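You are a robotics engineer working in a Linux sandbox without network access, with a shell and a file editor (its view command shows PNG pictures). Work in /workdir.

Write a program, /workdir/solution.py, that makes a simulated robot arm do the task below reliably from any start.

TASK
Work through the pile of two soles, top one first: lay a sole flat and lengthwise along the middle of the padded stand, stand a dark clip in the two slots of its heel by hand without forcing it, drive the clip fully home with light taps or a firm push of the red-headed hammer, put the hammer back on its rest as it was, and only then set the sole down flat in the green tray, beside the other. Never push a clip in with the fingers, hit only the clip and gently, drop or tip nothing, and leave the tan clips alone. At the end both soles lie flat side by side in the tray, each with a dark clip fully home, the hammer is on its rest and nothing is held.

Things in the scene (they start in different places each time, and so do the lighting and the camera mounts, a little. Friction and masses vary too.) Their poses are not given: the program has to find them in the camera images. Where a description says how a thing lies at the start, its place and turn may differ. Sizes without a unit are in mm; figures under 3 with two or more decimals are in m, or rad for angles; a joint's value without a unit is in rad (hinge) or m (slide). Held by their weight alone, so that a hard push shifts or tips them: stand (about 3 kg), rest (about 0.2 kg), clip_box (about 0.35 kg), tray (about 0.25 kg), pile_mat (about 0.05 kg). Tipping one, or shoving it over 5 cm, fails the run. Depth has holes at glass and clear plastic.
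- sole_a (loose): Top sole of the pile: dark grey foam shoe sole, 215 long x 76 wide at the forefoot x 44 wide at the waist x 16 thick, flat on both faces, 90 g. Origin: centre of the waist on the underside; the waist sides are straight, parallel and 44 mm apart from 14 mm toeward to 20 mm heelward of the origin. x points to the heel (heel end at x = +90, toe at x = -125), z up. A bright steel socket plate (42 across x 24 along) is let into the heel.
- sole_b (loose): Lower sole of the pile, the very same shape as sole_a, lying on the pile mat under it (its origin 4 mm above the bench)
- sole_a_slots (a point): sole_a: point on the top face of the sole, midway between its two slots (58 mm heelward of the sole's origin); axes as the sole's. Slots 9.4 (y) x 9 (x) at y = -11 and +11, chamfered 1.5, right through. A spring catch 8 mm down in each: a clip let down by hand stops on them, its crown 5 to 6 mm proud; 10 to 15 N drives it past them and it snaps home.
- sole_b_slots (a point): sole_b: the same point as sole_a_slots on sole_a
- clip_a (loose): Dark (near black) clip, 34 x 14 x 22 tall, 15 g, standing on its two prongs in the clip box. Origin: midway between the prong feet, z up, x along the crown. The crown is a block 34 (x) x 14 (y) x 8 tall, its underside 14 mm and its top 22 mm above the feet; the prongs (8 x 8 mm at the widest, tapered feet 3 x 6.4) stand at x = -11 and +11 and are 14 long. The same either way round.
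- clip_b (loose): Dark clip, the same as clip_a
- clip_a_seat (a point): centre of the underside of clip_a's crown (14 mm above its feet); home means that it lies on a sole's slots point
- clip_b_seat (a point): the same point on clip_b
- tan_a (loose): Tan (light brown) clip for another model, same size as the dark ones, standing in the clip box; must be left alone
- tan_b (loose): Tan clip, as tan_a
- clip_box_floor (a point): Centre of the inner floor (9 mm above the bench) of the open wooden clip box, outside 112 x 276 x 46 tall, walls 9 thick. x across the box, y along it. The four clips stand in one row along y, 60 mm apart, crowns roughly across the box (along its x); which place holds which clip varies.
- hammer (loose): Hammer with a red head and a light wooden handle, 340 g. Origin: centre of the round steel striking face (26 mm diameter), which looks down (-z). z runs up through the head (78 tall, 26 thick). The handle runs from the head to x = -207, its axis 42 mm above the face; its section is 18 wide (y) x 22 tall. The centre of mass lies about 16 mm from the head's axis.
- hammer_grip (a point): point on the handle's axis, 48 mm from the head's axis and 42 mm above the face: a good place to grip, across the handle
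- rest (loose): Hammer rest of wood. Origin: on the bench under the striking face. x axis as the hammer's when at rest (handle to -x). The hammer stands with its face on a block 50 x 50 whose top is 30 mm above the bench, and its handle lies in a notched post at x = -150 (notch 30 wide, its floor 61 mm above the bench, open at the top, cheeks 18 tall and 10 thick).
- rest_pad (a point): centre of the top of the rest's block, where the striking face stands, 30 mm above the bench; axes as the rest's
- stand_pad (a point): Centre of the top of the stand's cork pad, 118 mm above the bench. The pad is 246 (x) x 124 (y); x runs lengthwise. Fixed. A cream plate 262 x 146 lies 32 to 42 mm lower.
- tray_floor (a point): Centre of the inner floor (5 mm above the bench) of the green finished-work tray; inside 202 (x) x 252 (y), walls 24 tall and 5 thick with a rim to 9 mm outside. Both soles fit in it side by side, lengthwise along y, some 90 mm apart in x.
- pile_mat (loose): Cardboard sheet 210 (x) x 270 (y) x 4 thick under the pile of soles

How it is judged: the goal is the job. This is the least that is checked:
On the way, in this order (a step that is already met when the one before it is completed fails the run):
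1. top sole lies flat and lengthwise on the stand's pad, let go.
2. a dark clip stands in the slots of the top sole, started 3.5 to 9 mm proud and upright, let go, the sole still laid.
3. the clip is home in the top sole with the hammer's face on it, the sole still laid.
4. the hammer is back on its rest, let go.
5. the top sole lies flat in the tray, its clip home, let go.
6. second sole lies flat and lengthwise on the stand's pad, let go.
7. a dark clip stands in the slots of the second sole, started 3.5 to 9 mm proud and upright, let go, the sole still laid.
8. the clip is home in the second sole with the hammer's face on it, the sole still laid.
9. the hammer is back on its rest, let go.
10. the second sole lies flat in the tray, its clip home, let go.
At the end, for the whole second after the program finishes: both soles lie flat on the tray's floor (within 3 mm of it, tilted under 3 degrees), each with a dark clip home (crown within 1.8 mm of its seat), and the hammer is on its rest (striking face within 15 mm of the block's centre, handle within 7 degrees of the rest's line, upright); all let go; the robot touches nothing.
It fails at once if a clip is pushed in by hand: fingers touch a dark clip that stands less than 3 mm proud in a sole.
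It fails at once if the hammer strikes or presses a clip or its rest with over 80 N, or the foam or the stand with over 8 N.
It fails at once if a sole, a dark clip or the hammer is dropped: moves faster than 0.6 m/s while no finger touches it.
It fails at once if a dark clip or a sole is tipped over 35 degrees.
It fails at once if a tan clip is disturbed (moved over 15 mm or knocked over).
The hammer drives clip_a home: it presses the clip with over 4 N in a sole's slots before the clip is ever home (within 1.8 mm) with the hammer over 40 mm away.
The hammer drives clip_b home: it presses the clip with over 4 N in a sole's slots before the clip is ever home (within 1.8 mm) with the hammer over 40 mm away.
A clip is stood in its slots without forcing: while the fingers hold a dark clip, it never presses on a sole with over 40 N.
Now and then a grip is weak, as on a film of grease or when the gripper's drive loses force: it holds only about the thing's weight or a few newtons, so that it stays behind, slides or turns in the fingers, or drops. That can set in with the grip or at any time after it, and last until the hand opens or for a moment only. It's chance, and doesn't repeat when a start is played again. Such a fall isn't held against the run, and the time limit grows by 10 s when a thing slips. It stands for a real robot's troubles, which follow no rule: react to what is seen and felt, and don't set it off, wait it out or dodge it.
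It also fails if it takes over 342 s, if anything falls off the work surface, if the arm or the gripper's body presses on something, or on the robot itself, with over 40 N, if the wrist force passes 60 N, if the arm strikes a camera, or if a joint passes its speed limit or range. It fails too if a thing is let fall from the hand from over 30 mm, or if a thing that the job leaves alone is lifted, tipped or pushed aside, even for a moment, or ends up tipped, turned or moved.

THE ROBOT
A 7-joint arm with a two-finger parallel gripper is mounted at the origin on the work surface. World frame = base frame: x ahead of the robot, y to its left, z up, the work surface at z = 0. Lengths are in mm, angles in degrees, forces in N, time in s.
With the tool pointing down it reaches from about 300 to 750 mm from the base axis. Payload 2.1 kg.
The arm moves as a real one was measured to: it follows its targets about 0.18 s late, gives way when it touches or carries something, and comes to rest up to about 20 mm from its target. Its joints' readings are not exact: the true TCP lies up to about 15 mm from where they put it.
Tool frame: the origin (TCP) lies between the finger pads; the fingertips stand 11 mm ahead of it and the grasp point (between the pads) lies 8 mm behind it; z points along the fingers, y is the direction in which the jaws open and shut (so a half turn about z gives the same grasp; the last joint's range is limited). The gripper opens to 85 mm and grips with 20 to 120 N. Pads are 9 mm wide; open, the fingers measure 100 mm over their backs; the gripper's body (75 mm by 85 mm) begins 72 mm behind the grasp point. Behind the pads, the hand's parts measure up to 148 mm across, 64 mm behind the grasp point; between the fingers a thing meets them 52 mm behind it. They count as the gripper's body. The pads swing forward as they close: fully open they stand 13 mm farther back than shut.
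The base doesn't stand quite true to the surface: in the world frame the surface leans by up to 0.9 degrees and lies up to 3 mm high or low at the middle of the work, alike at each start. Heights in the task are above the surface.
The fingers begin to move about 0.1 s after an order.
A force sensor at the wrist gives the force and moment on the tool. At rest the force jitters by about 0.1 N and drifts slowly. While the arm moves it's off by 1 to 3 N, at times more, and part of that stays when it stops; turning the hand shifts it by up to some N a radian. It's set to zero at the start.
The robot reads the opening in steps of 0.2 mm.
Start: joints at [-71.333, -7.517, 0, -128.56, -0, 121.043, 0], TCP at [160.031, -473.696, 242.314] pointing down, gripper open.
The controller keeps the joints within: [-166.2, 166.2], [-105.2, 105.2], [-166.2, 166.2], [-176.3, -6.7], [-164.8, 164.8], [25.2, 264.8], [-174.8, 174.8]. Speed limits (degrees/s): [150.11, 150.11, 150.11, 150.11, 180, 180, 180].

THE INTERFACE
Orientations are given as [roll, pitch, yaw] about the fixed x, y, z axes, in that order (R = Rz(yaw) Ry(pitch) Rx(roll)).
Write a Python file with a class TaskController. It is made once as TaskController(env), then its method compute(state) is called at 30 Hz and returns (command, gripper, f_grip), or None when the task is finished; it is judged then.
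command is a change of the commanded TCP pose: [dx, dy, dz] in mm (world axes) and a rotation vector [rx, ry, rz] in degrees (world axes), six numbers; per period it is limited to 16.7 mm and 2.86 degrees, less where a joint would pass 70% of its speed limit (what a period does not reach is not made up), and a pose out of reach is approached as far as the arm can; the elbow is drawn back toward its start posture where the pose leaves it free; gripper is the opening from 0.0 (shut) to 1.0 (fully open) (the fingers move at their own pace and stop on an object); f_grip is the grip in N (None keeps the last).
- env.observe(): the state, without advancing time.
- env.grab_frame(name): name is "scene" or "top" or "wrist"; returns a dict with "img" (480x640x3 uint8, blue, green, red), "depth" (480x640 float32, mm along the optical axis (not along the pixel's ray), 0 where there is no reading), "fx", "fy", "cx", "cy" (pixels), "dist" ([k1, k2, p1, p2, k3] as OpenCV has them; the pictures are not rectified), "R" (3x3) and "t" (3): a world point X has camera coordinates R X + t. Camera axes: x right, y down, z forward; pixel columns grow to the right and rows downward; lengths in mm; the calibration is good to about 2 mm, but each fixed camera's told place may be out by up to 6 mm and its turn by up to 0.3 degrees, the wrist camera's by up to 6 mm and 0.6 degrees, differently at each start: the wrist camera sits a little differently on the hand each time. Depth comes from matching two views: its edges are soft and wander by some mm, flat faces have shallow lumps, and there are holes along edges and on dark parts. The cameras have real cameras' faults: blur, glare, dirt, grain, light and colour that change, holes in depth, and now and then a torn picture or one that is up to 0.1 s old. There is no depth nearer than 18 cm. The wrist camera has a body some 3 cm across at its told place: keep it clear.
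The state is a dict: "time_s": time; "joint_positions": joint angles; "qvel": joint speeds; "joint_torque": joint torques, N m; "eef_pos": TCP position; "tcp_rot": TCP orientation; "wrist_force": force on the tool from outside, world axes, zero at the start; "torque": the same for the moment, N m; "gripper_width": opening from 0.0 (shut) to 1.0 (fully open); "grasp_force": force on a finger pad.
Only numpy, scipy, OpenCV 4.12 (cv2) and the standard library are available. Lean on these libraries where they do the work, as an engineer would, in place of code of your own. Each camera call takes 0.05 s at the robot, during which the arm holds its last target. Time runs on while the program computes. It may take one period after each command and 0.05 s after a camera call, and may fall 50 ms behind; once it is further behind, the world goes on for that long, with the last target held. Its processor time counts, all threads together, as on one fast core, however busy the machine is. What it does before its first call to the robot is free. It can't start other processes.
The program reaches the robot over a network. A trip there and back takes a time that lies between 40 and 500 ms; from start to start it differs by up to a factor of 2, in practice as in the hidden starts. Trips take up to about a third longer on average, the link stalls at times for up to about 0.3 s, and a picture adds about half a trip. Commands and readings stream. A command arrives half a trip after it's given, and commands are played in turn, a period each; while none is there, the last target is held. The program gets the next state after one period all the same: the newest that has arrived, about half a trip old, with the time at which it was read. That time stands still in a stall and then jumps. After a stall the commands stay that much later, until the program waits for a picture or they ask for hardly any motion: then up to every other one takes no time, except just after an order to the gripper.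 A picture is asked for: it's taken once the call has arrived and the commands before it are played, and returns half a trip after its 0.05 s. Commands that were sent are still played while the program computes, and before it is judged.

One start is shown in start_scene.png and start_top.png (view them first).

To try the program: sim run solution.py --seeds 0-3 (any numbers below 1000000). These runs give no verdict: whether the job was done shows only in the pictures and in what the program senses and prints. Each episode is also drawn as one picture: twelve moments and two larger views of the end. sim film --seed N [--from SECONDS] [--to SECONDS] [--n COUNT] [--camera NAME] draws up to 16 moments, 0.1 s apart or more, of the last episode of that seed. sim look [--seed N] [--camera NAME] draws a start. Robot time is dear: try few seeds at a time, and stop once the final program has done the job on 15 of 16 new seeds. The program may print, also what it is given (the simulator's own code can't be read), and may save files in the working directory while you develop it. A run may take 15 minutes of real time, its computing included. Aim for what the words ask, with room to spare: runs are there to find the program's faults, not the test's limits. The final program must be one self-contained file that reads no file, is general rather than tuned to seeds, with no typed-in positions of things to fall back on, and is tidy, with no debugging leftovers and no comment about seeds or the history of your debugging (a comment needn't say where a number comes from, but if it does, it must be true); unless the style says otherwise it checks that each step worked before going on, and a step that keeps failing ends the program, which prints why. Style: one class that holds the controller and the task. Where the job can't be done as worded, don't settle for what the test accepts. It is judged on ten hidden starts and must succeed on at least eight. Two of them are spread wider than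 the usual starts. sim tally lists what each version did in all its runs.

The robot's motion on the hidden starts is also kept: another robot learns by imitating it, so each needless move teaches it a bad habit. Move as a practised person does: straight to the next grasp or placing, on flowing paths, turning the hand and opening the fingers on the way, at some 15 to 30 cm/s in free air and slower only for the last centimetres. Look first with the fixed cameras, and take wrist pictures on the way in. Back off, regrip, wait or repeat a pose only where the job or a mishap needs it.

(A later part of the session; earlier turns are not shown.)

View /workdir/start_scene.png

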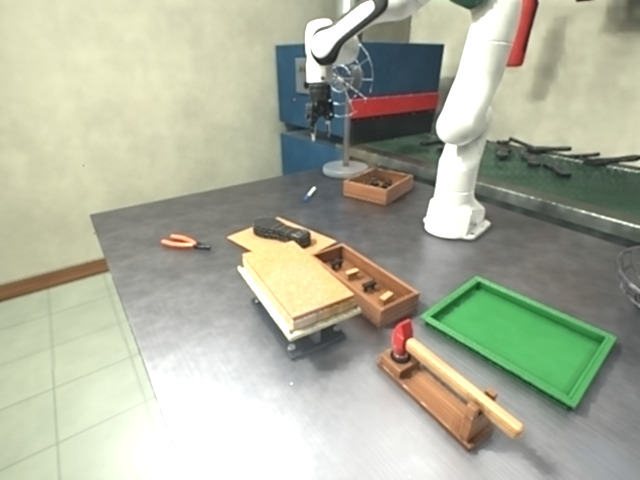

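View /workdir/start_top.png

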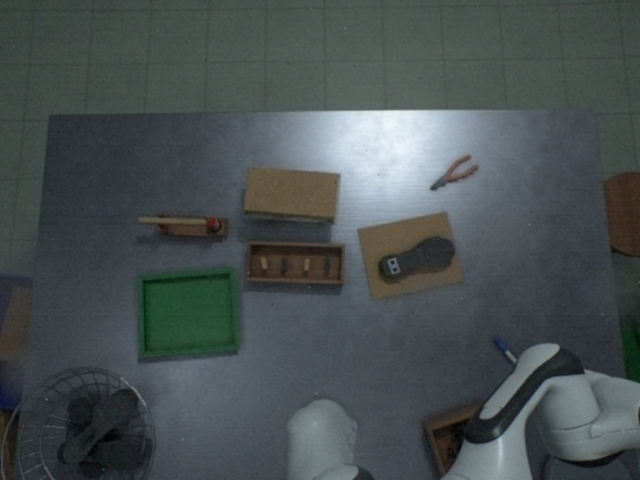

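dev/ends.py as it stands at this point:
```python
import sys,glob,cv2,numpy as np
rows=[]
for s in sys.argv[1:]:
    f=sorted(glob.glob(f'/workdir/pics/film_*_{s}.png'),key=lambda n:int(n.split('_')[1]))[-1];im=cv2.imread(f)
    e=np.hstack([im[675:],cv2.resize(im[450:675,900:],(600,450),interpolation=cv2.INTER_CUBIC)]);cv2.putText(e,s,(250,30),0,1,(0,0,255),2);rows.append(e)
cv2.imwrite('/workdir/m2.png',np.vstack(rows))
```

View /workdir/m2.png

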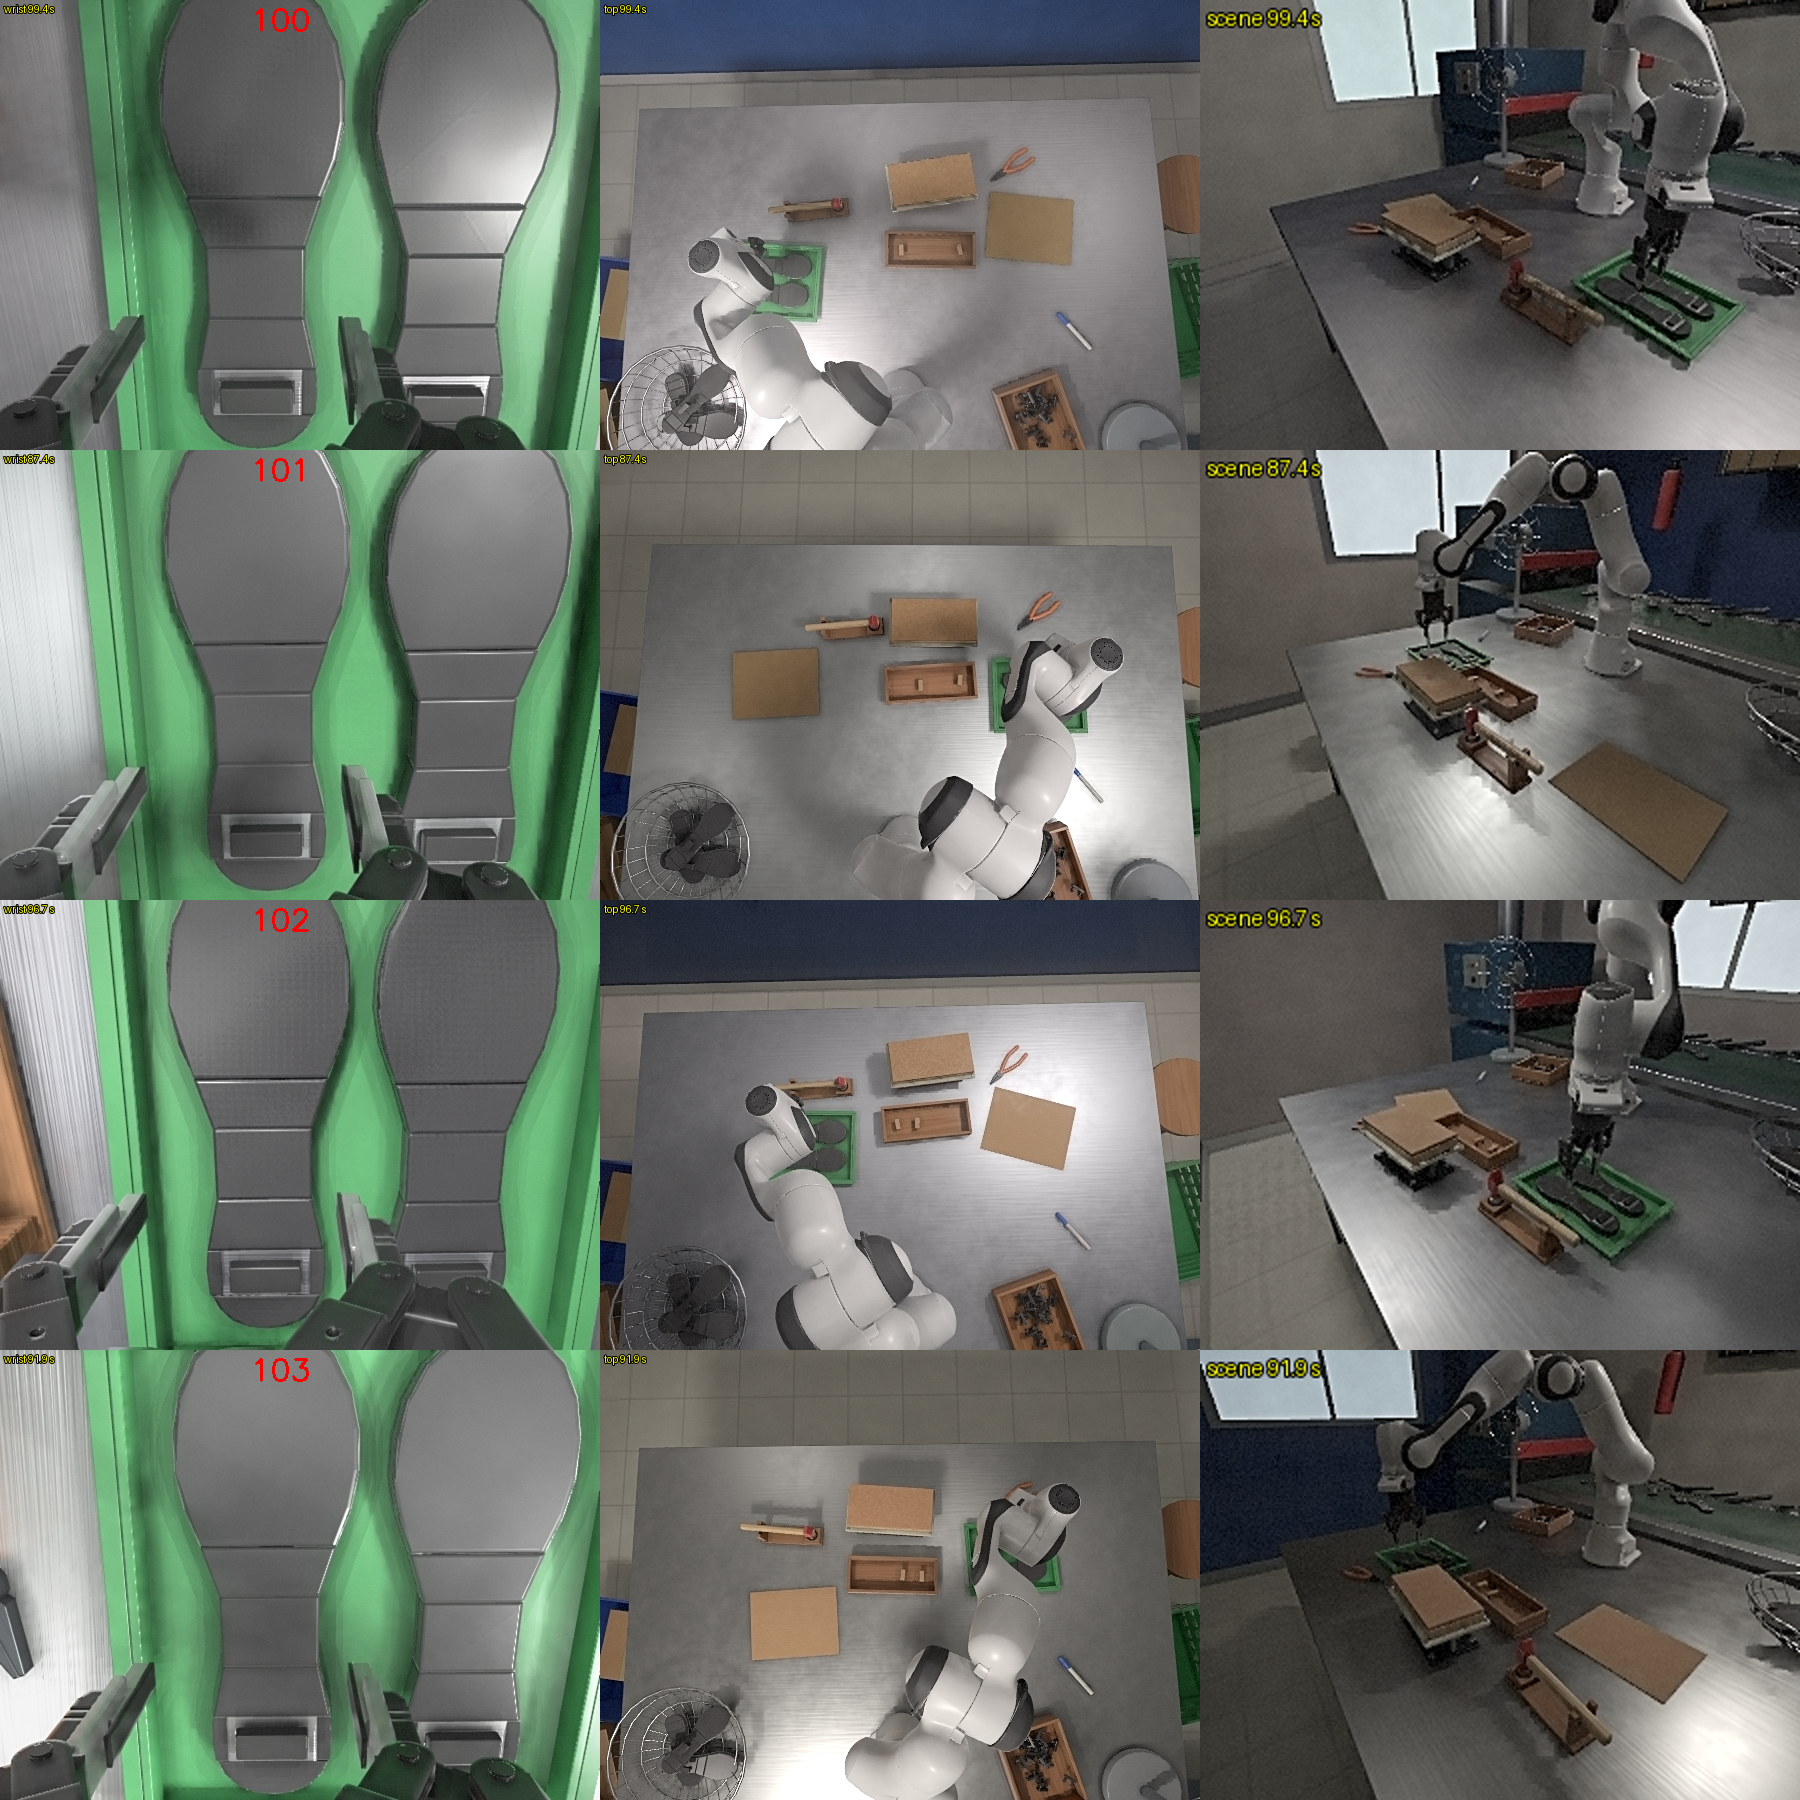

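```bash
cd /workdir && sim film --seed 100 --from 62 --to 69 --n 16 --camera wrist; sim film --seed 102 --from 5 --to 12.5 --n 16 --camera wrist; sim run solution.py --seeds 104-107 | tee -a dev/final.txt; sim tally | tail -1; python3 dev/ends.py 104 105 106 107; ls -t pics/part* | head -2
```

```text
picture: /workdir/pics/part_2_100.png
picture: /workdir/pics/part_3_102.png
seed 104: ran (87.43 s, 1.23 s of it while the program computed)
  peaks (forces smoothed over 0.04 s; joint_speed as a share of its limit): {'wrist_N': 13.06, 'joint_speed': 0.49}
  printed:
    Both soles are in the tray with their clips home.
seed 105: ran (91.47 s, 1.16 s of it while the program computed)
  peaks (forces smoothed over 0.04 s; joint_speed as a share of its limit): {'wrist_N': 10.75, 'joint_speed': 0.48}
  printed:
    Both soles are in the tray with their clips home.
seed 106: ran (93.12 s, 1.46 s of it while the program computed)
  peaks (forces smoothed over 0.04 s; joint_speed as a share of its limit): {'wrist_N': 11.75, 'joint_speed': 0.48}
  printed:
    Both soles are in the tray with their clips home.
seed 107: ran (85.29 s, 1.11 s of it while the program computed)
  peaks (forces smoothed over 0.04 s; joint_speed as a share of its limit): {'wrist_N': 12.67, 'joint_speed': 0.41}
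  printed:
    Both soles are in the tray with their clips home.
seed 104 drawn, picture: /workdir/pics/film_58_104.png
seed 105 drawn, picture: /workdir/pics/film_58_105.png
seed 106 drawn, picture: /workdir/pics/film_58_106.png
seed 107 drawn, picture: /workdir/pics/film_58_107.png
4 run
version 11, solution.py as it stands: 8 runs, on seeds 100-107; peak wrist force 13 N, highest fall 2 mm, largest shift of a thing to be left alone 0 mm
pics/part_3_102.png
pics/part_2_100.png
```

View /workdir/pics/part_2_100.png

View /workdir/pics/part_3_102.png

View /workdir/m2.png

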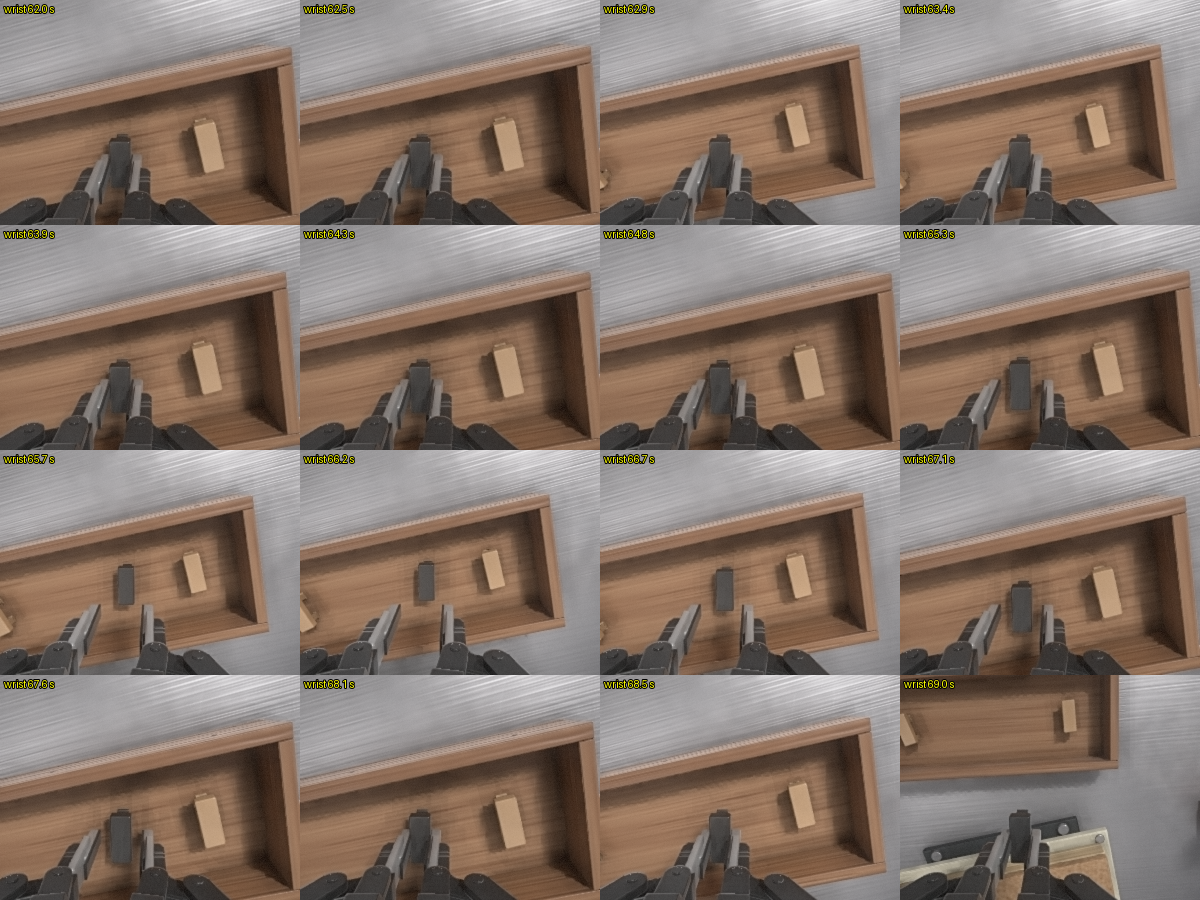

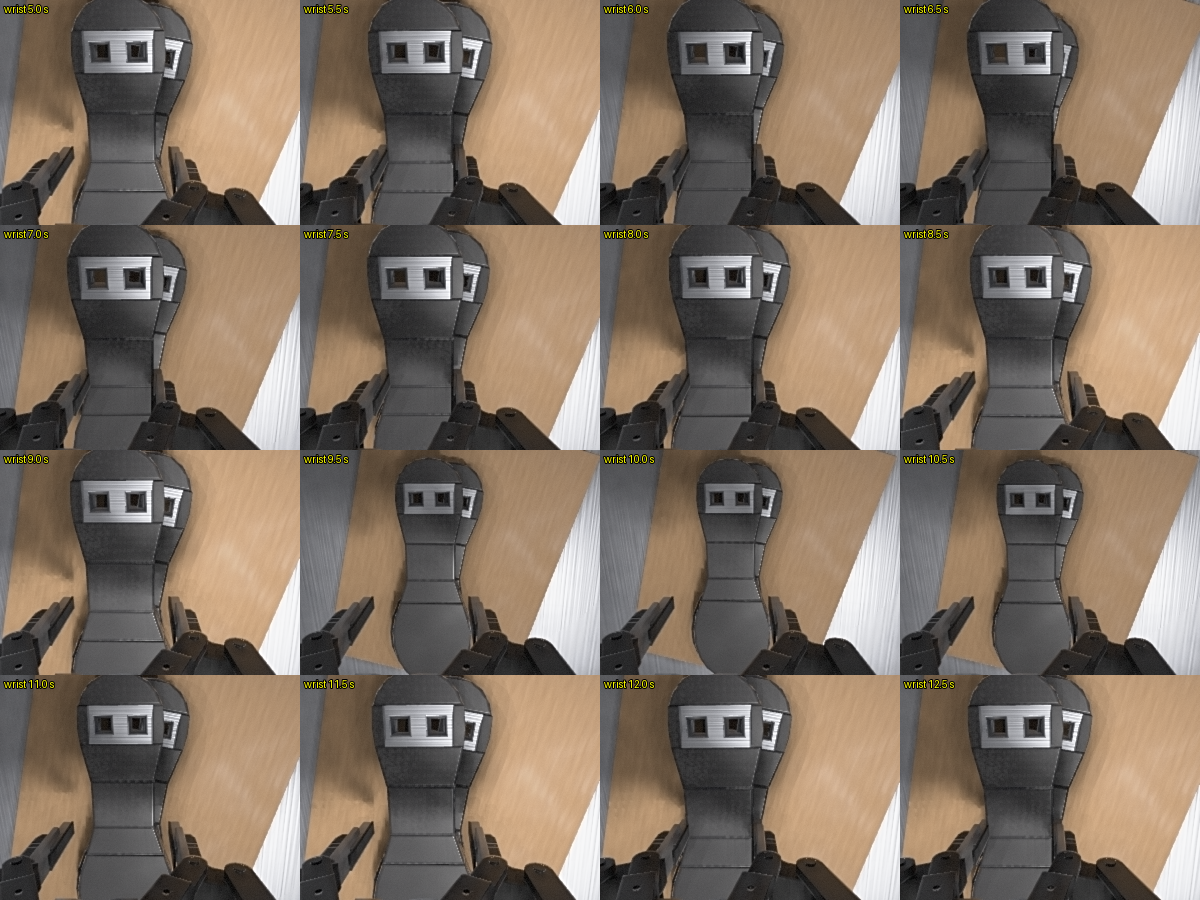

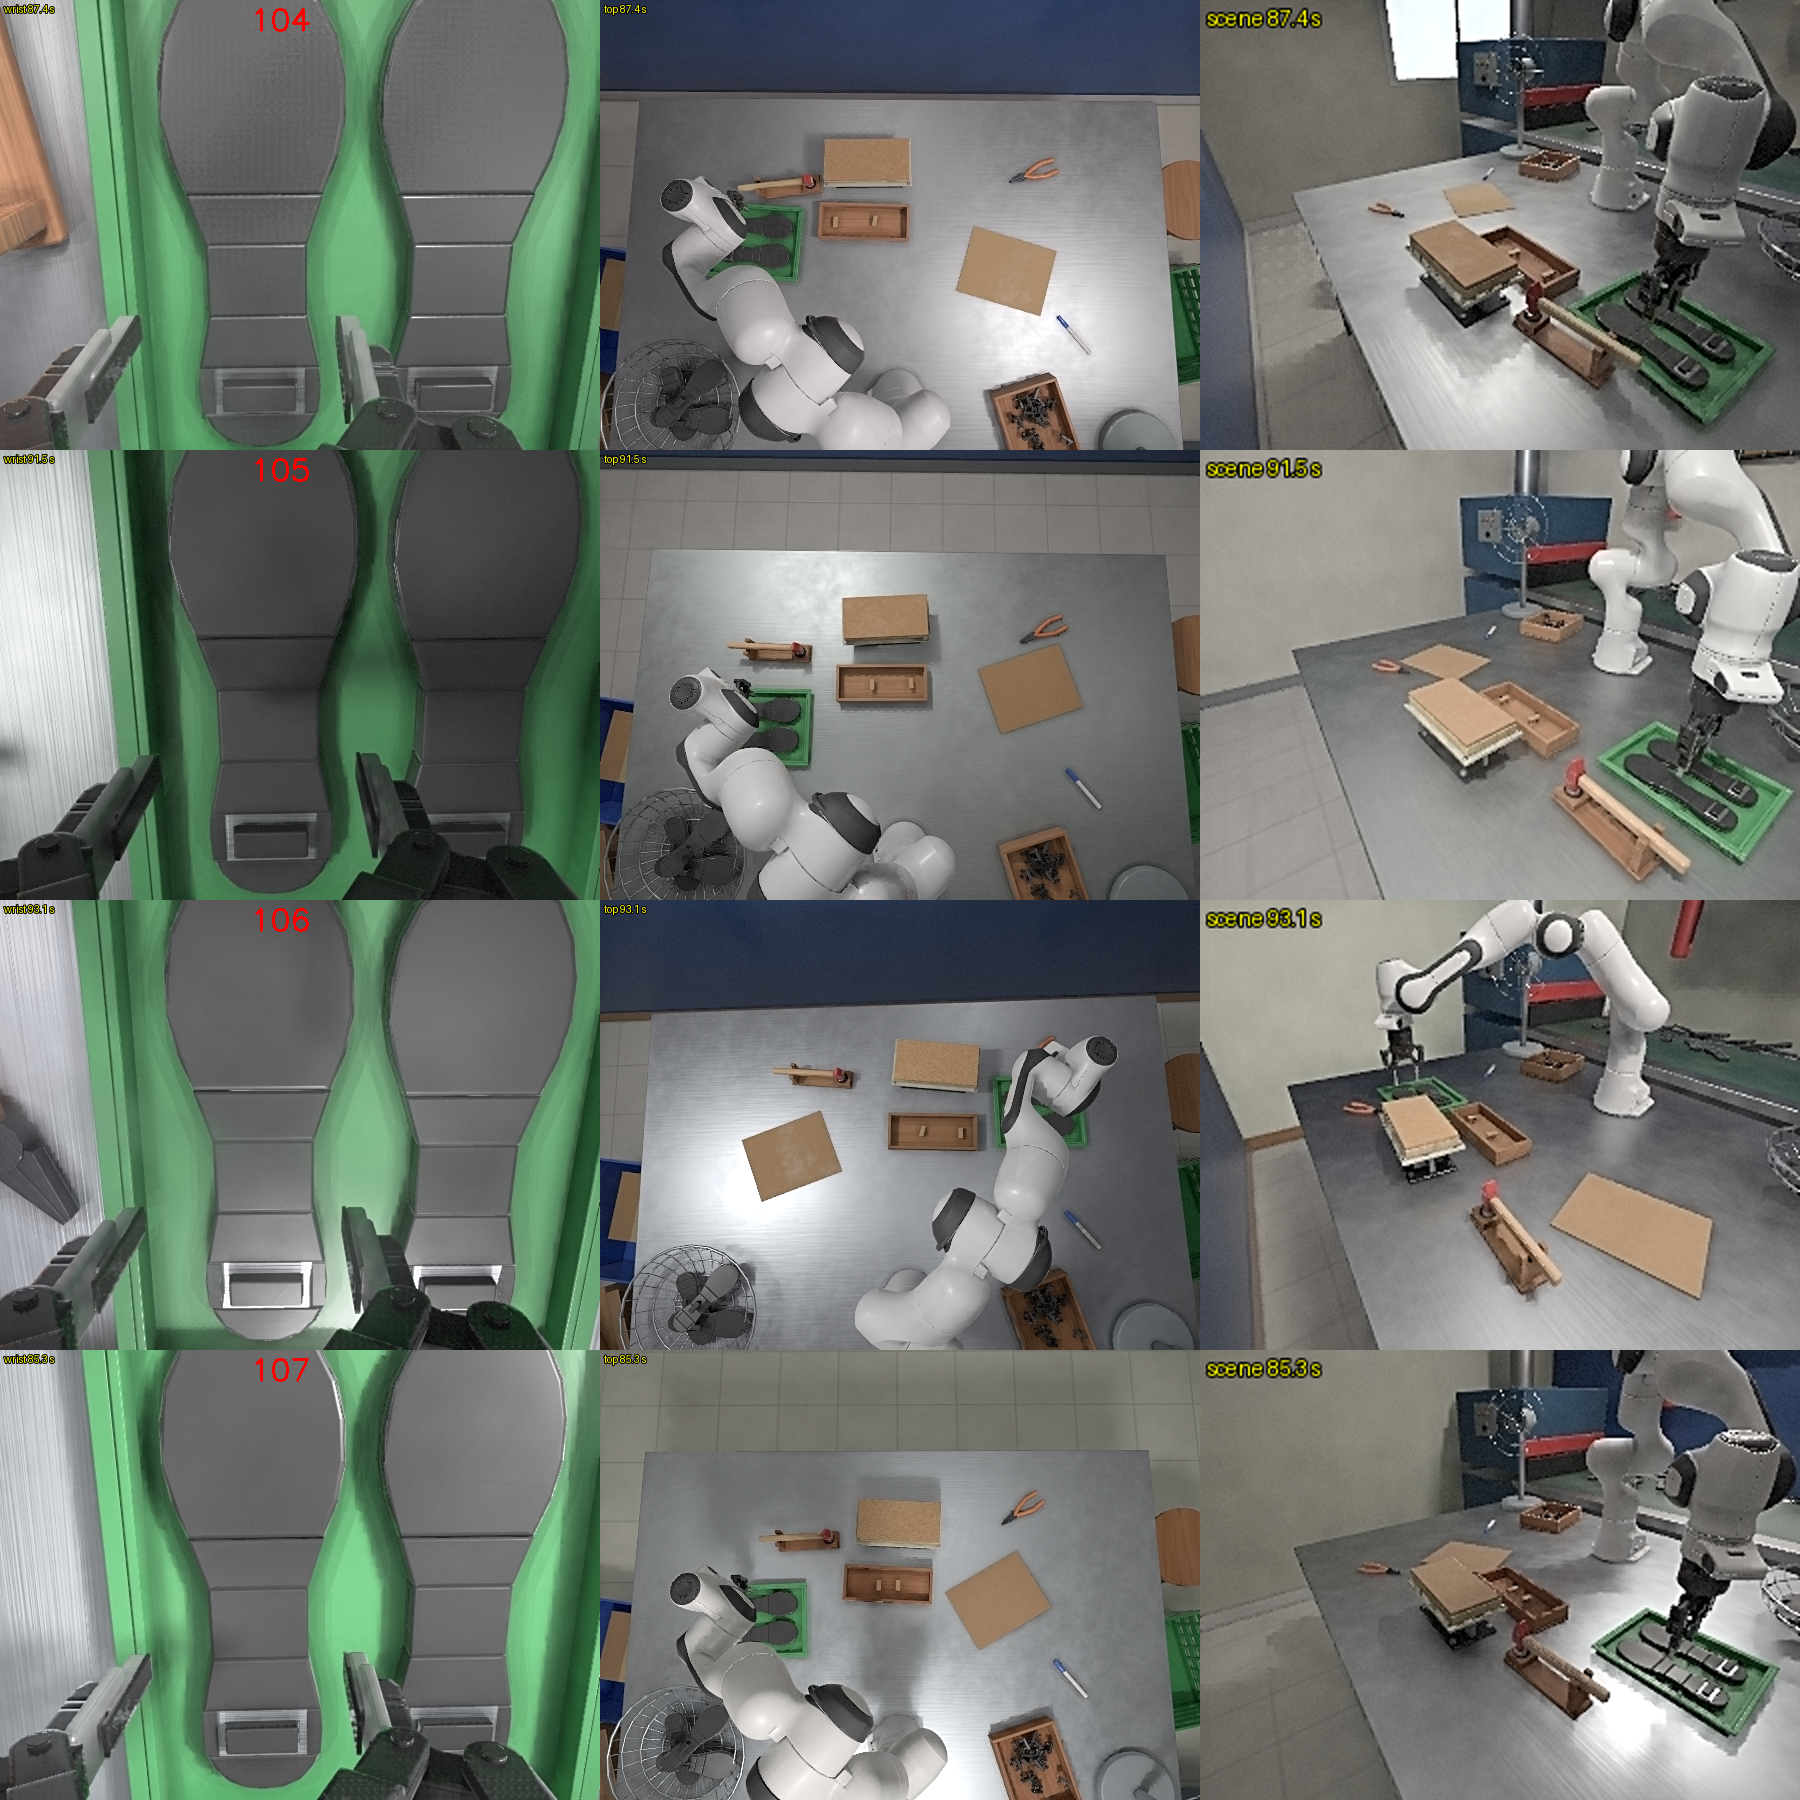

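```bash
cd /workdir && sim run solution.py --seeds 108-111 | tee -a dev/final.txt; sim tally | tail -1; python3 dev/ends.py 108 109 110 111
```

View /workdir/m2.png

```text
seed 108: ran (88.56 s, 1.38 s of it while the program computed)
  peaks (forces smoothed over 0.04 s; joint_speed as a share of its limit): {'wrist_N': 12.11, 'joint_speed': 0.48}
  printed:
    Both soles are in the tray with their clips home.
seed 109: ran (94.43 s, 1.32 s of it while the program computed)
  peaks (forces smoothed over 0.04 s; joint_speed as a share of its limit): {'wrist_N': 10.76, 'joint_speed': 0.43}
  printed:
    27.8 s, drive_clip: the grip on the hammer is weak
    28.2 s: the hammer slipped out of the fingers
    Both soles are in the tray with their clips home.
seed 110: ran (84.79 s, 1.43 s of it while the program computed)
  peaks (forces smoothed over 0.04 s; joint_speed as a share of its limit): {'wrist_N': 12.22, 'joint_speed': 0.42}
  printed:
    Both soles are in the tray with their clips home.
seed 111: ran (86.45 s, 1.3 s of it while the program computed)
  peaks (forces smoothed over 0.04 s; joint_speed as a share of its limit): {'wrist_N': 11.49, 'joint_speed': 0.47}
  printed:
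    Both soles are in the tray with their clips home.
seed 108 drawn, picture: /workdir/pics/film_62_108.png
seed 109 drawn, picture: /workdir/pics/film_62_109.png
seed 110 drawn, picture: /workdir/pics/film_62_110.png
seed 111 drawn, picture: /workdir/pics/film_62_111.png
4 run
version 11, solution.py as it stands: 12 runs, on seeds 100-111; peak wrist force 13 N, highest fall 2 mm, largest shift of a thing to be left alone 0 mm
```

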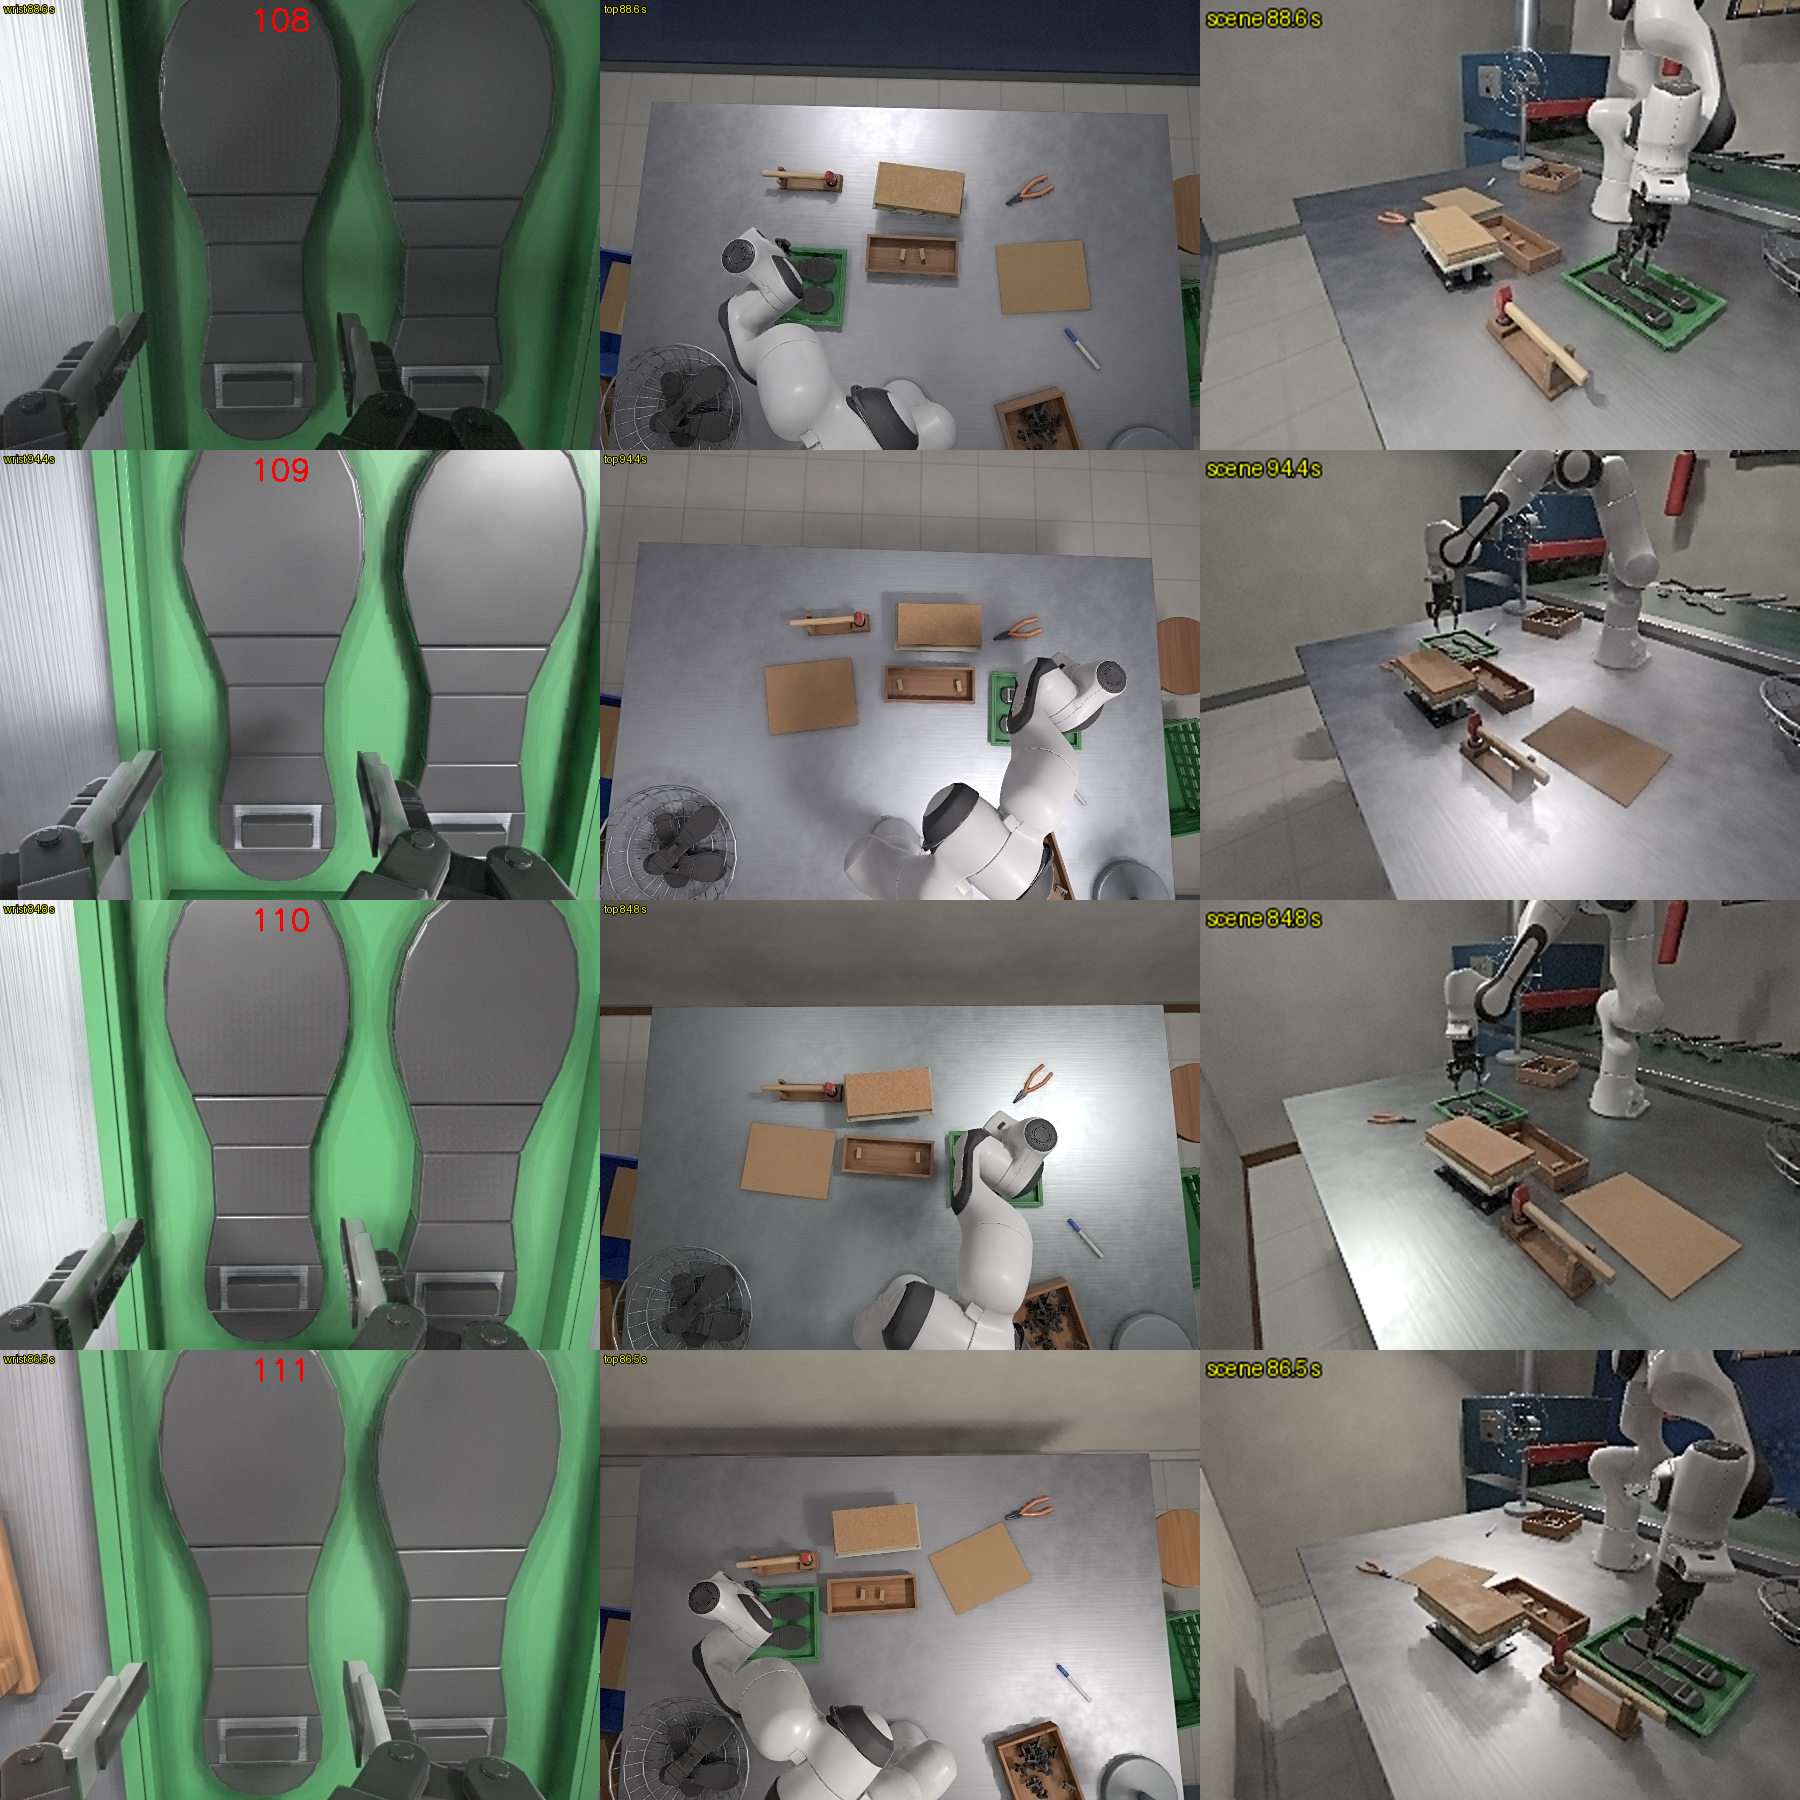

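```bash
cd /workdir && sim film --seed 110 --from 23 --to 34 --n 16 --camera wrist; sim run solution.py --seeds 112-115 | tee -a dev/final.txt; sim tally | tail -1; python3 dev/ends.py 112 113 114 115; cp $(ls -t pics/part*110.png | head -1) m.png
```

View /workdir/m.png

View /workdir/m2.png

```text
picture: /workdir/pics/part_4_110.png
seed 112: ran (87.6 s, 1.23 s of it while the program computed)
  peaks (forces smoothed over 0.04 s; joint_speed as a share of its limit): {'wrist_N': 10.58, 'joint_speed': 0.52}
  printed:
    Both soles are in the tray with their clips home.
seed 113: ran (86.46 s, 1.3 s of it while the program computed)
  peaks (forces smoothed over 0.04 s; joint_speed as a share of its limit): {'wrist_N': 13.2, 'joint_speed': 0.5}
  printed:
    Both soles are in the tray with their clips home.
seed 114: ran (86.18 s, 1.26 s of it while the program computed)
  peaks (forces smoothed over 0.04 s; joint_speed as a share of its limit): {'wrist_N': 10.98, 'joint_speed': 0.46}
  printed:
    Both soles are in the tray with their clips home.
seed 115: ran (86.48 s, 1.25 s of it while the program computed)
  peaks (forces smoothed over 0.04 s; joint_speed as a share of its limit): {'wrist_N': 10.57, 'joint_speed': 0.48}
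  printed:
    Both soles are in the tray with their clips home.
seed 112 drawn, picture: /workdir/pics/film_66_112.png
seed 113 drawn, picture: /workdir/pics/film_66_113.png
seed 114 drawn, picture: /workdir/pics/film_66_114.png
seed 115 drawn, picture: /workdir/pics/film_66_115.png
4 run
version 11, solution.py as it stands: 16 runs, on seeds 100-115; peak wrist force 13 N, highest fall 2 mm, largest shift of a thing to be left alone 0 mm
```

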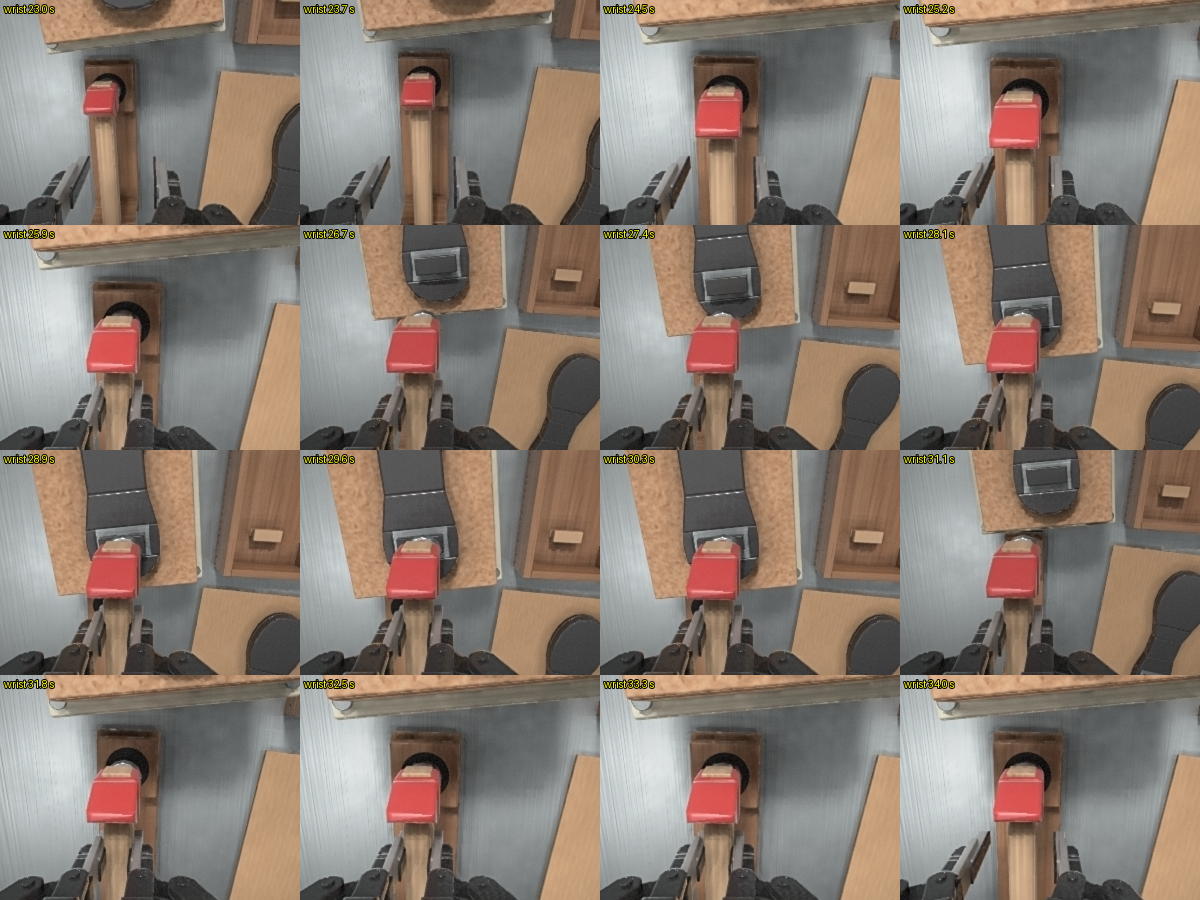

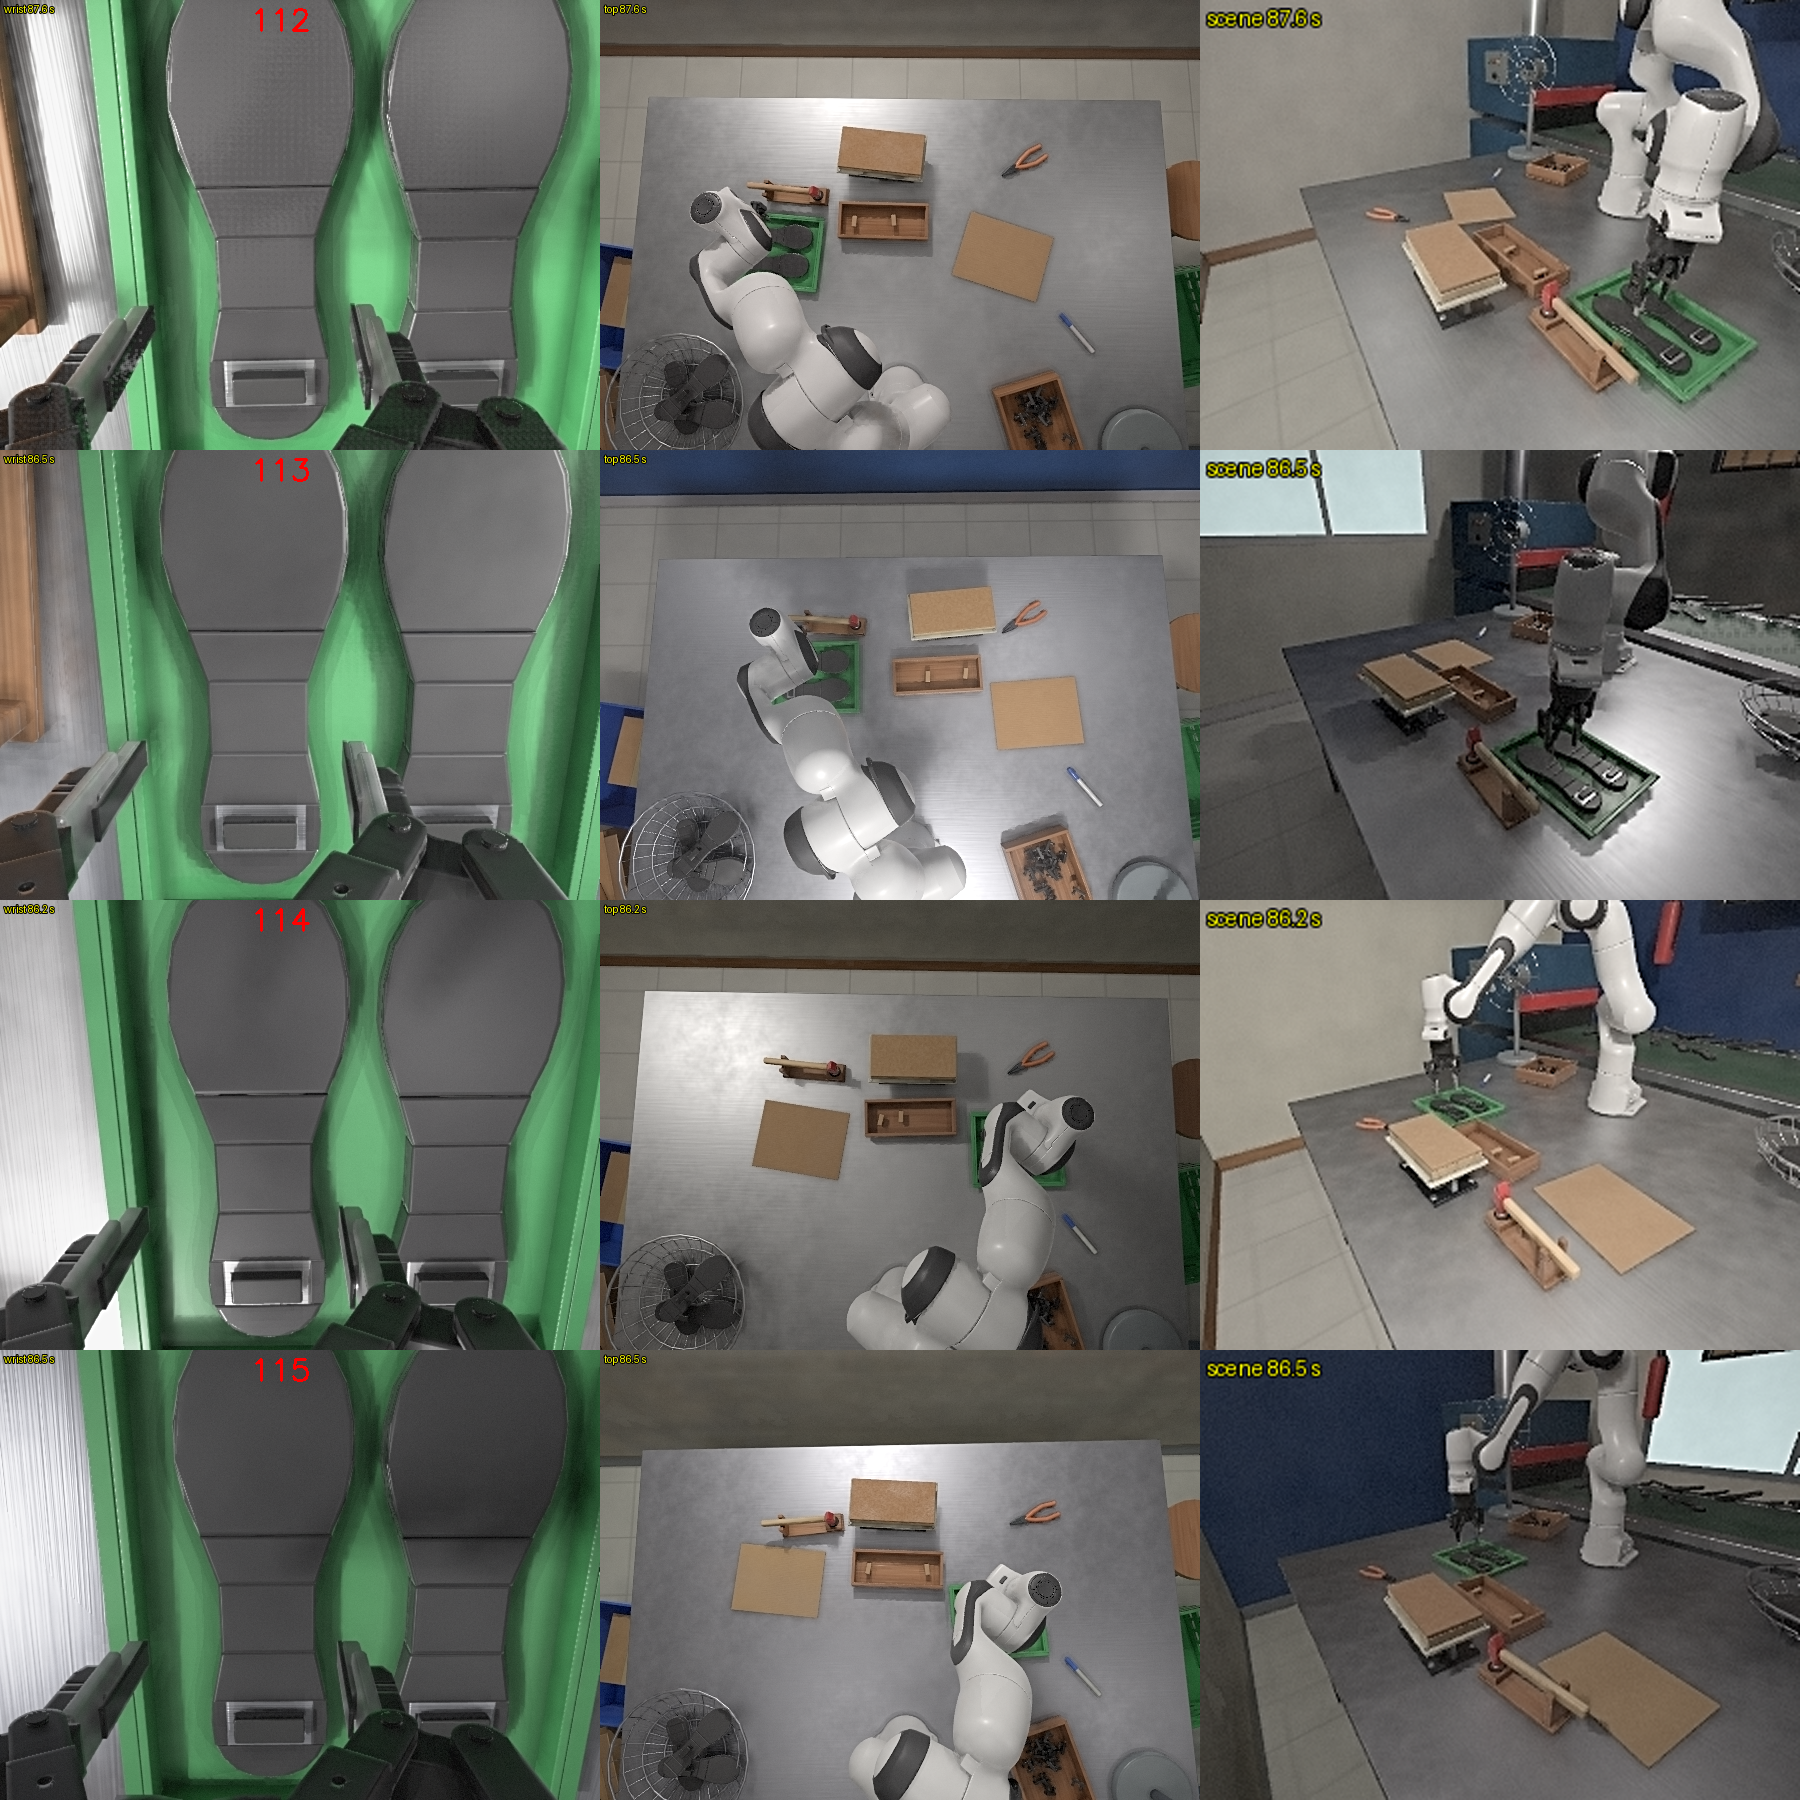

